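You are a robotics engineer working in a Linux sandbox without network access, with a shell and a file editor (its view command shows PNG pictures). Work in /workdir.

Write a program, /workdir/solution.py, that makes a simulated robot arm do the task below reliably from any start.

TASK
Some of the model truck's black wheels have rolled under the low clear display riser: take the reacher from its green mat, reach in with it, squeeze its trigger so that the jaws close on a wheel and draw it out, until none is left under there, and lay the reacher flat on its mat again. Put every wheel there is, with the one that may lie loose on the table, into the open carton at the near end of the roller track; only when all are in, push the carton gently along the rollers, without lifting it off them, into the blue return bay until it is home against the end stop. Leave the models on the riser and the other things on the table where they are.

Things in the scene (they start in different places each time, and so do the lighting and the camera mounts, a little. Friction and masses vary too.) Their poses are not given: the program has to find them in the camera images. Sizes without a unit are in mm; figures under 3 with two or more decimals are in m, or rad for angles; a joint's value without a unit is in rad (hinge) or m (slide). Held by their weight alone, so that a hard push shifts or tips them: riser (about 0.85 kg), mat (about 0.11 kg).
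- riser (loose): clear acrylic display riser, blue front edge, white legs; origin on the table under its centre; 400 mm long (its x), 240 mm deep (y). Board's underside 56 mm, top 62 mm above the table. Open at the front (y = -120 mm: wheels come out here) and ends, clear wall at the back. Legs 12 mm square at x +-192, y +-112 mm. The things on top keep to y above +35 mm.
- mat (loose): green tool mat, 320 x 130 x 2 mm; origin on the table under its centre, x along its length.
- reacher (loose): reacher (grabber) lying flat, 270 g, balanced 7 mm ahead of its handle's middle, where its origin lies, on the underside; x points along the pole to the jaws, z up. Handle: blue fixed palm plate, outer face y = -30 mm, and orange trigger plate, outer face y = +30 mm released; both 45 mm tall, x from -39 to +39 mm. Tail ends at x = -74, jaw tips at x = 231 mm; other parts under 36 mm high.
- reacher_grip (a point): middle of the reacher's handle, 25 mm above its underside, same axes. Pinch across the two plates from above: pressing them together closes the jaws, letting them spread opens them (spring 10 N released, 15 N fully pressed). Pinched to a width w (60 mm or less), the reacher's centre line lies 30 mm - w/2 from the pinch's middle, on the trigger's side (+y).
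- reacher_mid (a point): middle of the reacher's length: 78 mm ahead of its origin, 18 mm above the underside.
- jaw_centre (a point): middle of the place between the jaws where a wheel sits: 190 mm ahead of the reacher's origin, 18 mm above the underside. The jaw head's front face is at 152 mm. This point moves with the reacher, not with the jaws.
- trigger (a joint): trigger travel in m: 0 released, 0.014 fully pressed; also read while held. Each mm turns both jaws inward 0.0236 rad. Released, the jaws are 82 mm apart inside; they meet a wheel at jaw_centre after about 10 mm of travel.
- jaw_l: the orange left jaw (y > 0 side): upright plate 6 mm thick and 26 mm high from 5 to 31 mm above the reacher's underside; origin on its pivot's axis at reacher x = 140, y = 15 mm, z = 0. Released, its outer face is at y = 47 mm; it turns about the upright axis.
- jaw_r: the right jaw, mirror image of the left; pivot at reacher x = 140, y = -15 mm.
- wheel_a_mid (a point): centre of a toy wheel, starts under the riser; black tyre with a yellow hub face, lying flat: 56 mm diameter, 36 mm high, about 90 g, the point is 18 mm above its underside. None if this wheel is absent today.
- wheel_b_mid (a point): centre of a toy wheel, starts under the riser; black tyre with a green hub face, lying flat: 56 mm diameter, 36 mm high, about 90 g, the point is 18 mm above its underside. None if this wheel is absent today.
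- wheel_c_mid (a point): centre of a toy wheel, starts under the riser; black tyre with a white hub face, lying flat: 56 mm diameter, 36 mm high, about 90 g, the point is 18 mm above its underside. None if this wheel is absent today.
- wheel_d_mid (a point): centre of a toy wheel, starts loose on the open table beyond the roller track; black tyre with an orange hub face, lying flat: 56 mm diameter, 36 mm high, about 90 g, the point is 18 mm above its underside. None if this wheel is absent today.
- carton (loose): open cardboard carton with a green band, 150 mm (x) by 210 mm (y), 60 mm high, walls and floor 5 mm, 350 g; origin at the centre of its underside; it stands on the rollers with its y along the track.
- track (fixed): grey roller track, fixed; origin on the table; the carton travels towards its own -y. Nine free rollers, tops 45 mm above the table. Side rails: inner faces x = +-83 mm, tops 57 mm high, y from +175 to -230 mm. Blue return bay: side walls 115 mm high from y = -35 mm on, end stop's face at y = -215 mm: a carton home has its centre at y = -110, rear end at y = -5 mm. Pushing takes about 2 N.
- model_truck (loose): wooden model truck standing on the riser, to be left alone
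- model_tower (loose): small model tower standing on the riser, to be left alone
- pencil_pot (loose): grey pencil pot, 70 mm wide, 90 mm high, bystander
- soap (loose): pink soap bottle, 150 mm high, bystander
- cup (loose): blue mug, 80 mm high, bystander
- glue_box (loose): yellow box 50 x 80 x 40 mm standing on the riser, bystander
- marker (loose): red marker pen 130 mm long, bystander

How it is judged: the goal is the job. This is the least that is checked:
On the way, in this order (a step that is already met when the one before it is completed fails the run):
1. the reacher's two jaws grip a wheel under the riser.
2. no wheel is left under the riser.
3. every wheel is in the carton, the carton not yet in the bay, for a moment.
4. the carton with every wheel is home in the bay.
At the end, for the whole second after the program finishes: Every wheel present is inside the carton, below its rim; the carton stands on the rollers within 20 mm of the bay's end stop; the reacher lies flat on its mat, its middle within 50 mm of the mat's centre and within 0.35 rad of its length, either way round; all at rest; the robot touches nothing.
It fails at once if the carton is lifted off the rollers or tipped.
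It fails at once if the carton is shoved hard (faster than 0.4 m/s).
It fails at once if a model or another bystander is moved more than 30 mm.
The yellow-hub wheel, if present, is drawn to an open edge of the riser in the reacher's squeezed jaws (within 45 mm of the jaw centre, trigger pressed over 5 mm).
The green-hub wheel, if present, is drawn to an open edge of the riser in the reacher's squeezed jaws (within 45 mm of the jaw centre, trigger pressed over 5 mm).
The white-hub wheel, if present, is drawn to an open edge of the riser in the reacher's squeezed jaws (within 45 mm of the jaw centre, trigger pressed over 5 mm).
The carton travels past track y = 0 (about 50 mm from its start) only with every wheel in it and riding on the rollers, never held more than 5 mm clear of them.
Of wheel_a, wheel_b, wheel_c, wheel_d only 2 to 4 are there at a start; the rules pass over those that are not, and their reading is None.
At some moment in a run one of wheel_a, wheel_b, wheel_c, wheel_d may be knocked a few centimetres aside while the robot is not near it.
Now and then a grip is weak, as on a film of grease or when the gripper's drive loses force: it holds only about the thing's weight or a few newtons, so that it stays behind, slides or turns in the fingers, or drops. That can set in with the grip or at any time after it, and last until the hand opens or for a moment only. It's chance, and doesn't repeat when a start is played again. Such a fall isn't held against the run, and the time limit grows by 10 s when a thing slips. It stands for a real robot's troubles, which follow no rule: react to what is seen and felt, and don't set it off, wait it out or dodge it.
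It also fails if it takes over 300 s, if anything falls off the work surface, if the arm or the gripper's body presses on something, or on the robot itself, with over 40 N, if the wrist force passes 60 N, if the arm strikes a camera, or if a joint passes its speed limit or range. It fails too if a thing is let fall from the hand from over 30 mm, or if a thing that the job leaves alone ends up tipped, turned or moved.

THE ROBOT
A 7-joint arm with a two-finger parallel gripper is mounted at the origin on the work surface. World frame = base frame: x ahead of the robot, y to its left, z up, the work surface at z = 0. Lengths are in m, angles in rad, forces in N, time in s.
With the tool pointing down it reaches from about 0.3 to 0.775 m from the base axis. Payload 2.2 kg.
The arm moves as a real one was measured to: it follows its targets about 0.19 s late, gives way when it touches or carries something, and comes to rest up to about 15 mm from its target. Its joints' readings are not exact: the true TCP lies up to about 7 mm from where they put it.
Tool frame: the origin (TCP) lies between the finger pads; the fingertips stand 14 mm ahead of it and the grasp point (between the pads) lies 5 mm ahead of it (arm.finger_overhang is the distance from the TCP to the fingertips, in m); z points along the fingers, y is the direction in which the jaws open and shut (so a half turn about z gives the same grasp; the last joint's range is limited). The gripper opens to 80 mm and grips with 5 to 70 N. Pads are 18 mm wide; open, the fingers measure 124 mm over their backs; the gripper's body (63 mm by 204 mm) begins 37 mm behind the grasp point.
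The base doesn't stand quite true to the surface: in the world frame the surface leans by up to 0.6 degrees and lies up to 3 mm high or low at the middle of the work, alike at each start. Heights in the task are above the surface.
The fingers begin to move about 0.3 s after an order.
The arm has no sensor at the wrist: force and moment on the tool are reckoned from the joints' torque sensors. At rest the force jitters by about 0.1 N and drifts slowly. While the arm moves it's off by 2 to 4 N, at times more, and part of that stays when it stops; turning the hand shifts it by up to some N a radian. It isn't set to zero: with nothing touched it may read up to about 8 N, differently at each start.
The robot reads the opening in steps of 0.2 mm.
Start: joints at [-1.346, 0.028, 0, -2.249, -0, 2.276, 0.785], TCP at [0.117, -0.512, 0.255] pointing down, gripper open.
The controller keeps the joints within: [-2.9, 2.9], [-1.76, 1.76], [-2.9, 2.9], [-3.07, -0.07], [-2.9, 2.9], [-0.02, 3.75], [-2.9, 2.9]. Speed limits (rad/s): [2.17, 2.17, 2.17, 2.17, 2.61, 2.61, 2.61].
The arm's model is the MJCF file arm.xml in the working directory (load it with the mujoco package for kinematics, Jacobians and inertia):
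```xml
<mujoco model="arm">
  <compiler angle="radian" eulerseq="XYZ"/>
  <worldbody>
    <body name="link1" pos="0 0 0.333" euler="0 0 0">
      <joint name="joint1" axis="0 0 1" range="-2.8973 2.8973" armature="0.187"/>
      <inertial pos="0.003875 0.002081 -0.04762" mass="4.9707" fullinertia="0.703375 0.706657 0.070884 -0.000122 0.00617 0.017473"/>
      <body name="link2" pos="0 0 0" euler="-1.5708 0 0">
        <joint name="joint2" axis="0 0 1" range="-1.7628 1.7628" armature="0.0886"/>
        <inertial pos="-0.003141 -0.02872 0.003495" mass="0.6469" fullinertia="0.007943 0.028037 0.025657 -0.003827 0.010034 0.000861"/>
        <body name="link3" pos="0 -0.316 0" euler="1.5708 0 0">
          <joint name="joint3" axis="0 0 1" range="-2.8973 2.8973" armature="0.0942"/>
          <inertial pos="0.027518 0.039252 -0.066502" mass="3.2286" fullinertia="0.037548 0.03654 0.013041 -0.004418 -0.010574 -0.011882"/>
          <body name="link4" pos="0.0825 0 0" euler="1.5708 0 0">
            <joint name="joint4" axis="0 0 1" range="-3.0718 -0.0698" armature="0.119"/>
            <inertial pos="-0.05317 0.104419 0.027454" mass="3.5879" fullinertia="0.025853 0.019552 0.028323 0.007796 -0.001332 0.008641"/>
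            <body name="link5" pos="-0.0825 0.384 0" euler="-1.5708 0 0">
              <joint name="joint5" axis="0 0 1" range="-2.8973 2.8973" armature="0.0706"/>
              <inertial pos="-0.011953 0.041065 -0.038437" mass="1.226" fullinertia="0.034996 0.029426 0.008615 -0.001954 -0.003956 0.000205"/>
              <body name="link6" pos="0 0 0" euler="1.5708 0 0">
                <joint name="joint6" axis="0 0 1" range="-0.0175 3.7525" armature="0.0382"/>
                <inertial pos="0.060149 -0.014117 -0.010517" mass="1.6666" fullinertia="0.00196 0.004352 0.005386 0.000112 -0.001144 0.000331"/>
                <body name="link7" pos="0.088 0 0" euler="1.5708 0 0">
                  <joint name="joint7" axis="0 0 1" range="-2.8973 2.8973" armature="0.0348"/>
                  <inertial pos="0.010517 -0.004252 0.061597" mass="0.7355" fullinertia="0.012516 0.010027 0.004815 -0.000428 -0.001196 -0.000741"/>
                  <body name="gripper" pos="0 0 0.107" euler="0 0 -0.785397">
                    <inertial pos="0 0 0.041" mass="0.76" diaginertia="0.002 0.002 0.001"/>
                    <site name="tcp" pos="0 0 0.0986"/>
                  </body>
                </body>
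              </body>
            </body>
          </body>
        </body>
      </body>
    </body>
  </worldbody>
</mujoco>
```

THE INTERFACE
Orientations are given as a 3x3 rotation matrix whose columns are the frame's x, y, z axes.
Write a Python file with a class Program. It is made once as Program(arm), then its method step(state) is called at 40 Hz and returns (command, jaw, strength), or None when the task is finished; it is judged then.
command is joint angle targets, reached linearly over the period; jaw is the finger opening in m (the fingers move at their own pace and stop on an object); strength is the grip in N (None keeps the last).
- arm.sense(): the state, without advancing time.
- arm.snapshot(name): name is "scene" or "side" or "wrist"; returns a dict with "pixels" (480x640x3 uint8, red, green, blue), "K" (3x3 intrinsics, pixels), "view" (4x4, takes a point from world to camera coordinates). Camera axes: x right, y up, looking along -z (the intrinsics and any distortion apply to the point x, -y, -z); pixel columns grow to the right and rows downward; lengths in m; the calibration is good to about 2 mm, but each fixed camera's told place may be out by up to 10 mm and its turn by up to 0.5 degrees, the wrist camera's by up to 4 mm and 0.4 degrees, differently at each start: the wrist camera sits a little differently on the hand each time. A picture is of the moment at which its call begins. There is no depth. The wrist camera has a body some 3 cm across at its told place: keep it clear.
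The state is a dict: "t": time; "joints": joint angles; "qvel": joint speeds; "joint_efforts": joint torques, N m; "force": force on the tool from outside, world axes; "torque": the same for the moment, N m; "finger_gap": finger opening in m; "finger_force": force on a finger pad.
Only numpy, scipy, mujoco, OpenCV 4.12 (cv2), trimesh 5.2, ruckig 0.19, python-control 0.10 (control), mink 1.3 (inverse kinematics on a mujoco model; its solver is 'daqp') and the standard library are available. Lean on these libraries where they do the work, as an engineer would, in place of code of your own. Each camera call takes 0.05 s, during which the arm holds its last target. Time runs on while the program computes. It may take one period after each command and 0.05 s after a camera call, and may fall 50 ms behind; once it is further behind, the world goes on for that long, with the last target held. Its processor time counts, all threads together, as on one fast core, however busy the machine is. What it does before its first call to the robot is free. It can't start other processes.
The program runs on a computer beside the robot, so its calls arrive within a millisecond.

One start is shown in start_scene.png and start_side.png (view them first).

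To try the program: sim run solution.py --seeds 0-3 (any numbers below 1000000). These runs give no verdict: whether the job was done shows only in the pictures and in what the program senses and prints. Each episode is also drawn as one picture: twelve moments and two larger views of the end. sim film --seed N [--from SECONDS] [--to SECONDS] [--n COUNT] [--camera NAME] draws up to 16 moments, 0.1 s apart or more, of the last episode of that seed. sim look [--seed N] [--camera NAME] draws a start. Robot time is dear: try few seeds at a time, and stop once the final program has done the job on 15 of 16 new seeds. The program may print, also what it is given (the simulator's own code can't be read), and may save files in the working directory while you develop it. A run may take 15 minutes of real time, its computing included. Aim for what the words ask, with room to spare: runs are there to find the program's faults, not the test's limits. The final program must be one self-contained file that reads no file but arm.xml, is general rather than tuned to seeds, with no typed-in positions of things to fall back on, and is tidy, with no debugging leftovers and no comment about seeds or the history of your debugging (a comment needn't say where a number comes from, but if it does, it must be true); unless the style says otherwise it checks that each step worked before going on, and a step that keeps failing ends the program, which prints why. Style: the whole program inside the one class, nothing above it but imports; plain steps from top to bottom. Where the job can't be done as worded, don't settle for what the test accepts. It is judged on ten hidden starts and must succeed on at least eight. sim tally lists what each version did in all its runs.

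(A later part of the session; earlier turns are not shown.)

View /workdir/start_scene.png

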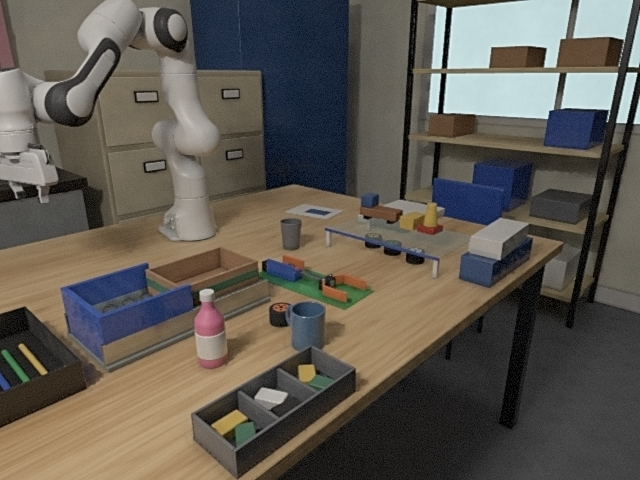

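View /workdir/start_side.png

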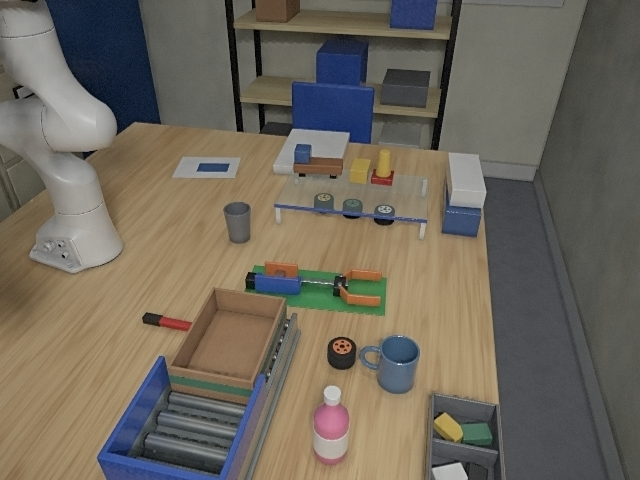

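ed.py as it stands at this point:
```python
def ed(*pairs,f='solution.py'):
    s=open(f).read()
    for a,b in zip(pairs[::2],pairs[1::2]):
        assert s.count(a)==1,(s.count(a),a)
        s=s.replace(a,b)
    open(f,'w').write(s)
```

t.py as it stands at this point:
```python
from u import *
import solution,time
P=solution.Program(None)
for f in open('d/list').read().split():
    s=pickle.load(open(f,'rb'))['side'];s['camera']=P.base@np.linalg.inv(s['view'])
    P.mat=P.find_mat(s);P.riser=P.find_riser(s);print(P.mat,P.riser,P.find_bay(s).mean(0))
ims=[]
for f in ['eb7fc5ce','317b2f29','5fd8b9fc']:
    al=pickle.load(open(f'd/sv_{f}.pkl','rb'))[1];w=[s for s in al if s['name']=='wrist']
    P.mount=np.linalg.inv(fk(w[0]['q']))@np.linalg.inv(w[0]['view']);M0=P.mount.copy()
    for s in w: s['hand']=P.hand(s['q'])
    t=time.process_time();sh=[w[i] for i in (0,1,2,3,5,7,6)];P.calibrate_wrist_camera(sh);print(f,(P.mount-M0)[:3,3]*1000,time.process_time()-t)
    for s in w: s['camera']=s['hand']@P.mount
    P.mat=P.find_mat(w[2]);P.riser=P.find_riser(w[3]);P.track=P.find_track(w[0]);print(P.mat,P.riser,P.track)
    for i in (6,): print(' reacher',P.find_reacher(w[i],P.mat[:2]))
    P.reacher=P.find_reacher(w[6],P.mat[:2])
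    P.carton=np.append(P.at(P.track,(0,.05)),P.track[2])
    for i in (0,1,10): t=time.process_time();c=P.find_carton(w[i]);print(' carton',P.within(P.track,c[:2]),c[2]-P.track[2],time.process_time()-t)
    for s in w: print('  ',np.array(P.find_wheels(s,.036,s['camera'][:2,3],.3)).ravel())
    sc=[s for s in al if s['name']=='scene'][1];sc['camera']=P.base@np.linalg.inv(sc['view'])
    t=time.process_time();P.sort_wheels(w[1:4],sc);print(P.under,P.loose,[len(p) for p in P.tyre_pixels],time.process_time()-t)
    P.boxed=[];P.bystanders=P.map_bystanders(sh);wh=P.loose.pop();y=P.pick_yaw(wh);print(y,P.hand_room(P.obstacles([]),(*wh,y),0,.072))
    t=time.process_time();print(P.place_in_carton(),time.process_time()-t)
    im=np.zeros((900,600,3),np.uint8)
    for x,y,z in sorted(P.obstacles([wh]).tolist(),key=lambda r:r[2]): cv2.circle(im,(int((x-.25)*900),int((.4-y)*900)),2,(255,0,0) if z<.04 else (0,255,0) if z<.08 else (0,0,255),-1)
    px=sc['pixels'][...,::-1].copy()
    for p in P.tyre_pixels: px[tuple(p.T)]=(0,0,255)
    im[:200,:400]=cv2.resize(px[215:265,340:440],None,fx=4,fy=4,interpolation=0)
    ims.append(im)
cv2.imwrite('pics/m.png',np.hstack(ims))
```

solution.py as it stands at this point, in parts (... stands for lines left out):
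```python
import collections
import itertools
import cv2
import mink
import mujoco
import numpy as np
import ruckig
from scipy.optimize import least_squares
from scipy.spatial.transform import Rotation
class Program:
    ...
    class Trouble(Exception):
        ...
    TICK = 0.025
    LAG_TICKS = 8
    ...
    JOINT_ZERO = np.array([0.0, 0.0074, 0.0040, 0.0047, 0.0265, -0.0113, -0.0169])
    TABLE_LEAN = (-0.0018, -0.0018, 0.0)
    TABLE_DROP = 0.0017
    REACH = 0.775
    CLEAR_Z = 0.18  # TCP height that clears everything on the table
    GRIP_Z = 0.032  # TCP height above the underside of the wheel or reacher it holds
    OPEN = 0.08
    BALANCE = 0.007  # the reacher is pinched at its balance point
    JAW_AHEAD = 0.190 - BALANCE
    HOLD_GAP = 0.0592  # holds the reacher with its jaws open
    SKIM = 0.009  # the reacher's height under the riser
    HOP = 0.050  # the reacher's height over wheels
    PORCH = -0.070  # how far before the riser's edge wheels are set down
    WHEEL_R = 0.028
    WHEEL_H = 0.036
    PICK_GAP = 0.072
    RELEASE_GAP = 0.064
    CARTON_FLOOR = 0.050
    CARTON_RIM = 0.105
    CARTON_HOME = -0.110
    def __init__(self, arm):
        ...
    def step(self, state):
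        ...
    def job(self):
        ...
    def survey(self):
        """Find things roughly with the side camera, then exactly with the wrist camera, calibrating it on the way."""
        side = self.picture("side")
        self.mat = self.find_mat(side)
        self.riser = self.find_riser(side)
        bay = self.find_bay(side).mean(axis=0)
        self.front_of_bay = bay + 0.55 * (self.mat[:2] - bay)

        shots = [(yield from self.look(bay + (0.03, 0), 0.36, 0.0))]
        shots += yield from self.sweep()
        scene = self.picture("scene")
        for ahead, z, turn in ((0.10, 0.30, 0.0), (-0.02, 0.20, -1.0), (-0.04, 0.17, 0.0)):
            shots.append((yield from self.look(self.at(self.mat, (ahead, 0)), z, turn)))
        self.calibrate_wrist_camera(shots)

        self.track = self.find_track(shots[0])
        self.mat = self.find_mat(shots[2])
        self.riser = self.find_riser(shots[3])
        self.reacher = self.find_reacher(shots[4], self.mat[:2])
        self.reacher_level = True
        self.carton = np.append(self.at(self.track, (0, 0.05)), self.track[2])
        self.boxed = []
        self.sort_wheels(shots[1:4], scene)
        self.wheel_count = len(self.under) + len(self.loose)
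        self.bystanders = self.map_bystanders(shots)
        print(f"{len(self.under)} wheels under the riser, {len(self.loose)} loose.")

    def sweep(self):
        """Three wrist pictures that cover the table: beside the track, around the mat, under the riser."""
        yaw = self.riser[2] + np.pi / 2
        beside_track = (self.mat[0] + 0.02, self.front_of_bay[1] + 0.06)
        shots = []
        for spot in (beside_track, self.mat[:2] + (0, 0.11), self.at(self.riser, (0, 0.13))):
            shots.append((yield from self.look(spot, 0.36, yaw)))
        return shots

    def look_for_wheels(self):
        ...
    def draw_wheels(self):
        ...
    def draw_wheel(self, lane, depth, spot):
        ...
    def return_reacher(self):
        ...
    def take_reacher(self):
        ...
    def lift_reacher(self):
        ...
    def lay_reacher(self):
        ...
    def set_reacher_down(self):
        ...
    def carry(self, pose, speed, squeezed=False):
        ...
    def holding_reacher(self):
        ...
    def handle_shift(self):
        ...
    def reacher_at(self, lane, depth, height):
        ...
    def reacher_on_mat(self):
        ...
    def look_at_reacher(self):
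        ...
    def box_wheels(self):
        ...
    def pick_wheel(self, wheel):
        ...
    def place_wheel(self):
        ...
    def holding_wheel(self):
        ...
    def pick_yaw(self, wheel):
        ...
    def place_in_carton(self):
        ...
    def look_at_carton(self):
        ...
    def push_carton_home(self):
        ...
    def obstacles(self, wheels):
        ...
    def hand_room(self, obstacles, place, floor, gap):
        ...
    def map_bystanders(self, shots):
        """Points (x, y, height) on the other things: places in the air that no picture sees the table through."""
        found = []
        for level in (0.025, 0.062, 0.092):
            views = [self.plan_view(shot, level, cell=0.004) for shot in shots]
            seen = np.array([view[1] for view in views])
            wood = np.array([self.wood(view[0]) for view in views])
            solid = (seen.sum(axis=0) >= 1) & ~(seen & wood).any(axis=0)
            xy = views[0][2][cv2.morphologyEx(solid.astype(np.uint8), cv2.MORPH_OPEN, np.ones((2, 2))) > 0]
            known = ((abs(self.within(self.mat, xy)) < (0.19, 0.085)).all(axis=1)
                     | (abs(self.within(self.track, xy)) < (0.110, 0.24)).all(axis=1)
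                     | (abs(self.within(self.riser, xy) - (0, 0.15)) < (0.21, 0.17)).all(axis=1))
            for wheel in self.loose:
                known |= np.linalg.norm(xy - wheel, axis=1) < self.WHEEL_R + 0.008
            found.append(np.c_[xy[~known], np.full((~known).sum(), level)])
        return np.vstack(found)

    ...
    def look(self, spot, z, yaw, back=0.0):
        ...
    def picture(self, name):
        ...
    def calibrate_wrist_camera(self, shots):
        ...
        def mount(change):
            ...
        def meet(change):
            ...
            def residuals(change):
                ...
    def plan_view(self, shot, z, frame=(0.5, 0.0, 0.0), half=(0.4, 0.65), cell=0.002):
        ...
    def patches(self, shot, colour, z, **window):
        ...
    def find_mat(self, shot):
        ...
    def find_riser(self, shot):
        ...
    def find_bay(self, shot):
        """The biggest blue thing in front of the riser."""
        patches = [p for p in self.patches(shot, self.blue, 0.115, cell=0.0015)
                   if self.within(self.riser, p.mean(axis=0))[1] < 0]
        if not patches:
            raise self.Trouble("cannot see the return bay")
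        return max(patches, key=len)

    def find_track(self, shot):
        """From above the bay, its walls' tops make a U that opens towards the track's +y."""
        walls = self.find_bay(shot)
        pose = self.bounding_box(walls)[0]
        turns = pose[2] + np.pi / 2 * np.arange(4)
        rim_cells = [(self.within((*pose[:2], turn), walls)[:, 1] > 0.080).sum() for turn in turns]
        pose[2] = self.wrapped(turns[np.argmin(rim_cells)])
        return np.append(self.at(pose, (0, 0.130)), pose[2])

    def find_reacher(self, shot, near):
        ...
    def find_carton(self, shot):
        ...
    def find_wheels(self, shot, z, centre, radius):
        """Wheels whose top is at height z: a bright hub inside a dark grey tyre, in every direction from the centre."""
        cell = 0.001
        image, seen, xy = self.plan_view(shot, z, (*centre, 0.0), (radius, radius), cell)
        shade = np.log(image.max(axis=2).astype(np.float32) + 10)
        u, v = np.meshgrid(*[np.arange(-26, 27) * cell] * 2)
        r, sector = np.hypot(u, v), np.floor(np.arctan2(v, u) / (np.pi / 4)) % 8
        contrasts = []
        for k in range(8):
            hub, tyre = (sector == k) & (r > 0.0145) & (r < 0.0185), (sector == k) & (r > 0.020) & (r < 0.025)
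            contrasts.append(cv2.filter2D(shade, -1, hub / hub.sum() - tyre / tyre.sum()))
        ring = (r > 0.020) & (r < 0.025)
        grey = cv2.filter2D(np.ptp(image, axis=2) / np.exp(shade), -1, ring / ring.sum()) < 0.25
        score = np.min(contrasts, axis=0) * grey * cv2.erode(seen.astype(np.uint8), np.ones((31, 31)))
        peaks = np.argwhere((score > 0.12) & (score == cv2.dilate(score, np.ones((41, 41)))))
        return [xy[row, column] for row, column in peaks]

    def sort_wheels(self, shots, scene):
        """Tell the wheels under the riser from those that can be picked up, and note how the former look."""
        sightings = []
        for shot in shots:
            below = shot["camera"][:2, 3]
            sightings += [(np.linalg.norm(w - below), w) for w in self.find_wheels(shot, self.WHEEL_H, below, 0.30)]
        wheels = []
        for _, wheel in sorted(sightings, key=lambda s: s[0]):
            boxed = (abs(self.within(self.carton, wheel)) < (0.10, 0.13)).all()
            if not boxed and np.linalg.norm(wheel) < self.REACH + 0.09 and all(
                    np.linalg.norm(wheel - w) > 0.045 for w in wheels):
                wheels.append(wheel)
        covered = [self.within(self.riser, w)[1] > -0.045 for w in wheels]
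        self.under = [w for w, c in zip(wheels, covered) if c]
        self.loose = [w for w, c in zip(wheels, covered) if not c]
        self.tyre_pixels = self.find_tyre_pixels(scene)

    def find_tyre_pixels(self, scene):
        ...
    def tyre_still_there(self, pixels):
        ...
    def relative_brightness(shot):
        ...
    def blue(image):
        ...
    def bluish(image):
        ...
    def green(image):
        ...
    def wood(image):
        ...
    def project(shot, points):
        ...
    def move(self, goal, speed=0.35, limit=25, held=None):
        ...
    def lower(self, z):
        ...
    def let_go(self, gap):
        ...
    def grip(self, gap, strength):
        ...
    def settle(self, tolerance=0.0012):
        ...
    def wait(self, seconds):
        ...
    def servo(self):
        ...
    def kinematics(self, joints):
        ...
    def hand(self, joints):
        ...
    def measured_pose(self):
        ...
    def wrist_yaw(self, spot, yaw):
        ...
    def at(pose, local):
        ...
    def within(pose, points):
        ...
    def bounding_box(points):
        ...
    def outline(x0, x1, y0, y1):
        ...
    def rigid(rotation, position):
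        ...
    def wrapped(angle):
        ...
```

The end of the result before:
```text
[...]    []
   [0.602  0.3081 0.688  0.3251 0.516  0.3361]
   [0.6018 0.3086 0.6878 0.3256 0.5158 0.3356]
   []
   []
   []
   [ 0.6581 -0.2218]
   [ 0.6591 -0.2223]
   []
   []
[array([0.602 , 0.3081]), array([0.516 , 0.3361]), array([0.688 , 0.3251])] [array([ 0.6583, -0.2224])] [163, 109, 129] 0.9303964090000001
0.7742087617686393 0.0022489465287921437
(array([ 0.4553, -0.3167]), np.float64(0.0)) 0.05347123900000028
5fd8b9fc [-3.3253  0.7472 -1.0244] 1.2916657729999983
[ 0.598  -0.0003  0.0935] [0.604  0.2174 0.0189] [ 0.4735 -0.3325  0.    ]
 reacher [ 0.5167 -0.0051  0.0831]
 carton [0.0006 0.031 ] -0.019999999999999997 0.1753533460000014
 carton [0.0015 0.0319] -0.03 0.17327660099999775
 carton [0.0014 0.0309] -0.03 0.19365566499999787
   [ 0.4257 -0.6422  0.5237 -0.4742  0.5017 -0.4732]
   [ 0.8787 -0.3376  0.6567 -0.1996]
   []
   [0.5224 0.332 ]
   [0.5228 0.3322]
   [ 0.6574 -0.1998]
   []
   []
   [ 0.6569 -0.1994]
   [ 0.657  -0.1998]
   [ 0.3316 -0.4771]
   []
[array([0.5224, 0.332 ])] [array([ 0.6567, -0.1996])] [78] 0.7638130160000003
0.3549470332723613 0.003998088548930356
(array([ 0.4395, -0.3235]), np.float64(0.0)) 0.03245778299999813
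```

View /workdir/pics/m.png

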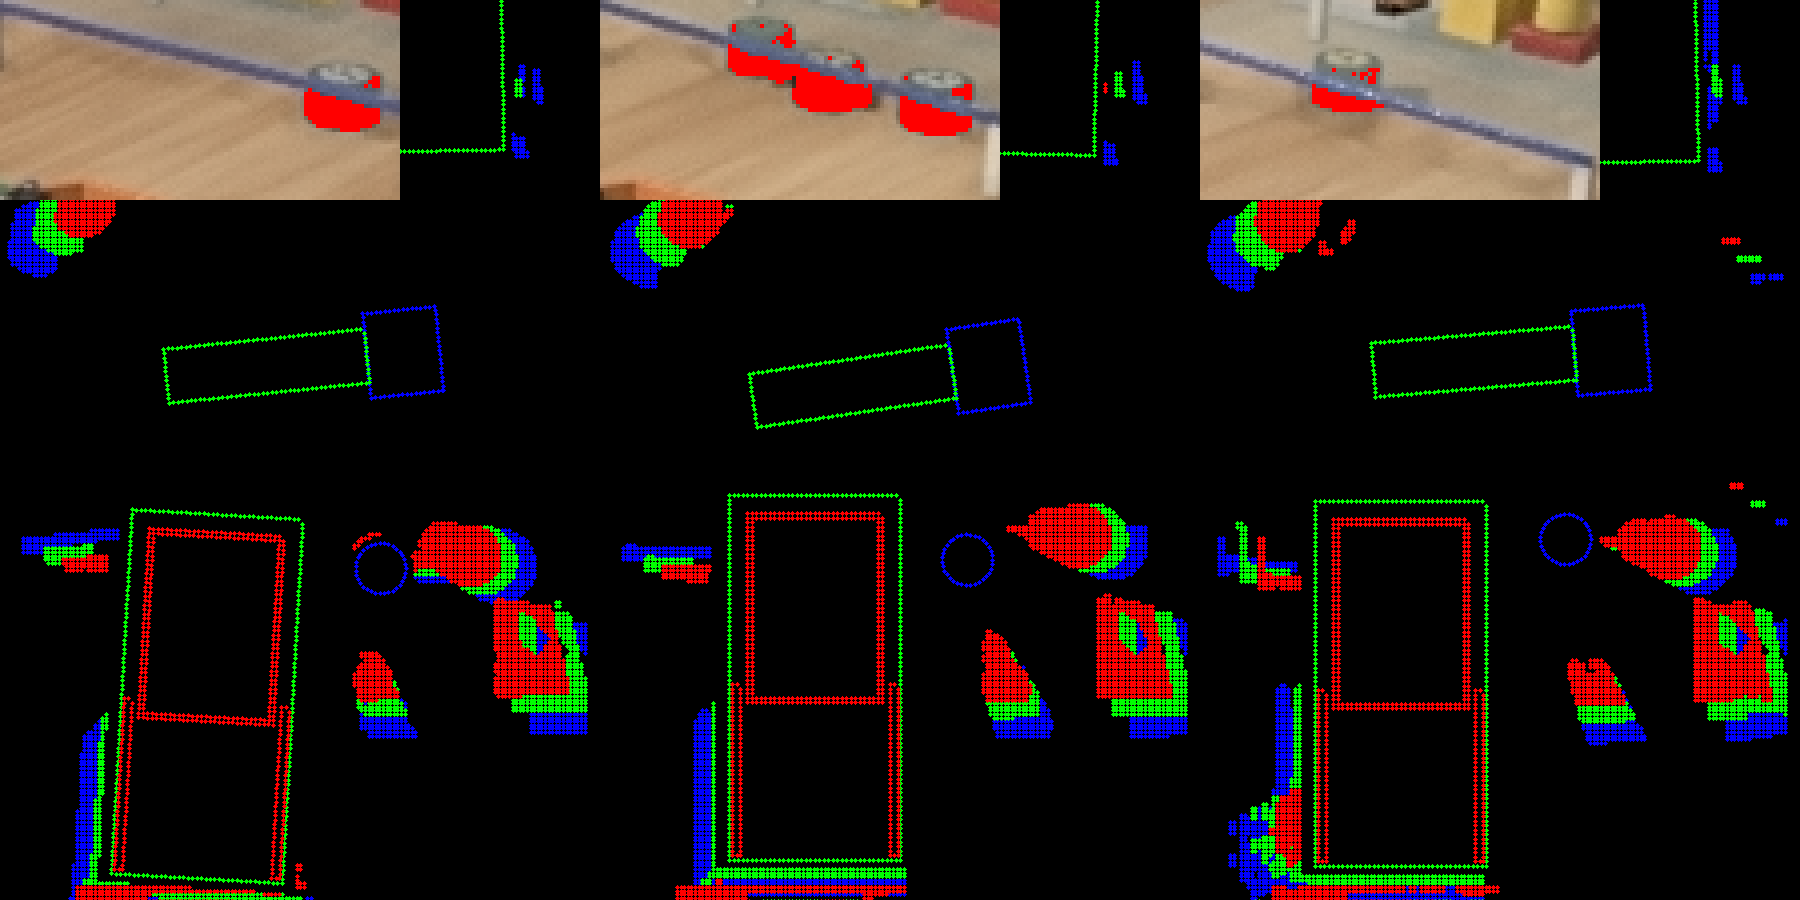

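```bash
cd /workdir; python - <<'E'
from ed import ed
ed('''        bay = self.find_bay(side).mean(axis=0)
        self.front_of_bay = bay + 0.55 * (self.mat[:2] - bay)

        shots = [(yield from self.look(bay + (0.03, 0), 0.36, 0.0))]
        shots += yield from self.sweep()
''','''        bay = self.bounding_box(self.find_bay(side))[0][:2]
        for _ in range(3):
            shots = [(yield from self.look(bay + (0.04, 0), 0.36, 0.0))]
            self.track = self.find_track(shots[0])
            bay = self.at(self.track, (0, -0.130))
            if (abs(self.within(self.track, shots[0]["camera"][:2, 3]) - (0, -0.130)) < 0.075).all():
                break
        shots += yield from self.sweep()
''',
'''((0.10, 0.30, 0.0), (-0.02, 0.20, -1.0), (-0.04, 0.17, 0.0))''','''((0.10, 0.30, 0.0), (-0.02, 0.20, -1.0))''',
'''        self.calibrate_wrist_camera(shots)
''','''        shots.append((yield from self.look(self.at(self.track, (0.28, 0.09)), 0.30, 0.0)))
        self.calibrate_wrist_camera(shots)
''',
'''        self.bystanders = self.map_bystanders(shots)
''','''        side["camera"][:2, 3] += self.mat[:2] - self.find_mat(side)[:2]
        self.bystanders = self.map_bystanders(shots + [side])
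''',
'''        beside_track = (self.mat[0] + 0.02, self.front_of_bay[1] + 0.06)
''','''        beside_track = self.at(self.track, (0.14, 0.17))
''',
'''            boxed = (abs(self.within(self.carton, wheel)) < (0.10, 0.13)).all()
            if not boxed and''','''            on_track = (abs(self.within(self.track, wheel) + (0, 0.0275)) < (0.105, 0.21)).all()
            if not on_track and''',
'''            views = [self.plan_view(shot, level, cell=0.004) for shot in shots]
            seen = np.array([view[1] for view in views])
            wood = np.array([self.wood(view[0]) for view in views])
            solid = (seen.sum(axis=0) >= 1) & ~(seen & wood).any(axis=0)
''','''            views = [self.plan_view(shot, level, cell=0.003) for shot in shots]
            seen = np.array([view[1] for view in views])
            wood = np.array([cv2.erode(self.wood(view[0]).astype(np.uint8), np.ones((2, 2))) for view in views])
            solid = (seen.sum(axis=0) >= 2) & ~(seen & wood).any(axis=0)
''',
"self.find_bay(shot)\n        pose","self.find_bay(shot)\n        pose",
"self.patches(shot, self.blue, 0.115, cell=0.0015)","self.patches(shot, self.bluish, 0.115, cell=0.0015)",
'''        return [xy[row, column] for row, column in peaks]''','''        self.dbg = [round(float(score[row, column]), 2) for row, column in peaks]
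        return [xy[row, column] for row, column in peaks]''')
ed("P.find_bay(s).mean(0)","P.bounding_box(P.find_bay(s))","P.bystanders=P.map_bystanders(sh)","sd=al[0];sd['camera']=P.base@np.linalg.inv(sd['view']);sd['camera'][:2,3]+=P.mat[:2]-P.find_mat(sd)[:2];P.bystanders=P.map_bystanders(sh+[w[8],sd])",".3)).ravel())",".3)).ravel(),P.dbg)",f='t.py')
E
OMP_NUM_THREADS=1 python t.py | grep -v '\[\] \[\]'
```

View /workdir/pics/m.png

```text
[ 0.5896 -0.0018  0.0705] [ 0.5821  0.2207 -0.0451] (array([ 0.4833, -0.4913,  1.5456]), 0.22402125597000122, 0.19942402839660645)
[ 0.5923 -0.033  -0.1318] [0.635  0.2254 0.0263] (array([ 0.414 , -0.5053, -0.9578]), 0.22316943109035492, 0.11682498455047607)
[0.5911 0.0052 0.0739] [0.617  0.2432 0.0221] (array([ 0.4862, -0.4854,  1.5168]), 0.22345757484436035, 0.1876719892024994)
[ 0.5754 -0.0297  0.1107] [ 0.606   0.2212 -0.023 ] (array([ 0.496 , -0.4678, -1.5708]), 0.22050002217292786, 0.18599998950958252)
[ 0.59  -0.032  0.   ] [0.6039 0.234  0.0256] (array([ 0.4747, -0.477 ,  1.5623]), 0.24047444760799408, 0.2002936601638794)
[0.5937 0.0053 0.106 ] [0.5989 0.2329 0.0317] (array([ 0.4063, -0.4932, -0.8961]), 0.23847734928131104, 0.1274377554655075)
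[ 0.5963 -0.0141 -0.1326] [ 0.606   0.2358 -0.0555] (array([ 0.499 , -0.4758, -1.5385]), 0.22536669671535492, 0.19992822408676147)
[ 0.591   0.0023 -0.0935] [0.6031 0.2377 0.0555] (array([ 0.4826, -0.4724, -1.5622]), 0.23137933015823364, 0.19337639212608337)
[ 0.5842 -0.0152  0.0713] [0.601 0.227 0.   ] (array([ 0.4818, -0.485 , -1.5708]), 0.22200000286102295, 0.19050002098083496)
[ 0.5636 -0.014   0.0294] [0.574 0.228 0.   ] (array([ 0.4893, -0.4805, -1.5708]), 0.22199997305870056, 0.19649997353553772)
[ 0.5639  0.0005 -0.1364] [ 0.575   0.2642 -0.0687] (array([ 0.4777, -0.4769,  1.5452]), 0.2254643589258194, 0.192090705037117)
[ 0.5744  0.0008 -0.1355] [0.576  0.2455 0.0053] (array([ 0.4939, -0.4825, -1.5366]), 0.22030718624591827, 0.195744588971138)
eb7fc5ce [2.2391 1.6636 0.5122] 1.2708717799999998
[ 0.5827 -0.0011  0.0545] [0.61   0.2302 0.0164] [ 0.4838 -0.3451 -0.0666]
 reacher [ 0.5085 -0.0106  0.1005]
 carton [-0.0007  0.034 ] 0.020000000000000018 0.20260772399999993
 carton [-0.0007  0.034 ] 0.020000000000000018 0.19921574000000053
 carton [0.001 0.033] 0.0 0.19933546700000004
   [ 0.4903 -0.525 ] [0.13]
   [ 0.8765 -0.335   0.6735 -0.232 ] [0.2, 1.04]
   [0.6902 0.3215] [0.56]
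   [0.6903 0.3213] [0.52]
   [ 0.6735 -0.2322] [1.01]
   [ 0.6735 -0.2317] [0.93]
[array([0.6902, 0.3215])] [array([ 0.6735, -0.232 ])] [140] 0.8763921440000004
0.41822619655649484 -0.002379616175123691
(array([ 0.4505, -0.3339]), np.float64(-0.06656864092373027)) 0.046280486000000565
317b2f29 [-1.2285  1.4092  1.0446] 1.1029797970000015
[ 0.568  -0.024   0.1067] [ 0.599   0.2316 -0.0216] [ 0.49  -0.325  0.   ]
 reacher [ 0.4935 -0.0346  0.1455]
 carton [-0.0016  0.032 ] 0.020000000000000018 0.19181796600000034
 carton [-0.0002  0.032 ] -0.009999999999999995 0.21657344599999995
 carton [0.0008 0.033 ] -0.009999999999999995 0.21698519400000116
   [ 0.8713 -0.3304  0.6583 -0.2224] [0.16, 1.04]
   [0.602  0.3081 0.688  0.3251 0.516  0.3361] [0.5, 0.55, 0.24]
   [0.6018 0.3086 0.6878 0.3256 0.5158 0.3356] [0.51, 0.53, 0.23]
   [ 0.6581 -0.2218] [0.94]
   [ 0.6591 -0.2223] [0.97]
[array([0.602 , 0.3081]), array([0.516 , 0.3361]), array([0.688 , 0.3251])] [array([ 0.6583, -0.2224])] [163, 109, 129] 0.9433945669999986
0.8242087617686396 -0.0012978764515036156
(array([ 0.456, -0.316]), np.float64(0.0)) 0.03469276499999907
5fd8b9fc [-3.3253  0.7472 -1.0244] 1.2562112610000007
[ 0.598  -0.0003  0.0935] [0.604  0.2174 0.0189] [ 0.4759 -0.331  -0.0244]
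 reacher [ 0.5167 -0.0051  0.0831]
 carton [-0.0028  0.029 ] 0.010000000000000009 0.23445966200000257
 carton [-0.0035  0.0319] 0.030000000000000013 0.23314461099999662
 carton [-0.002  0.03 ] 0.0 0.18937335900000107
   [ 0.4257 -0.6422  0.5237 -0.4742  0.5017 -0.4732] [0.13, 0.15, 0.14]
   [ 0.8787 -0.3376  0.6567 -0.1996] [0.15, 1.02]
   [0.5224 0.332 ] [0.44]
   [0.5228 0.3322] [0.46]
   [ 0.6574 -0.1998] [0.95]
   [ 0.6569 -0.1994] [0.99]
   [ 0.657  -0.1998] [0.96]
   [ 0.3316 -0.4771] [0.13]
[array([0.5224, 0.332 ])] [array([ 0.6567, -0.1996])] [78] 0.8474253239999996
0.3049470332723615 0.014146095580668885
(array([ 0.4422, -0.3211]), np.float64(-0.024385500837418306)) 0.04732145399999865
```

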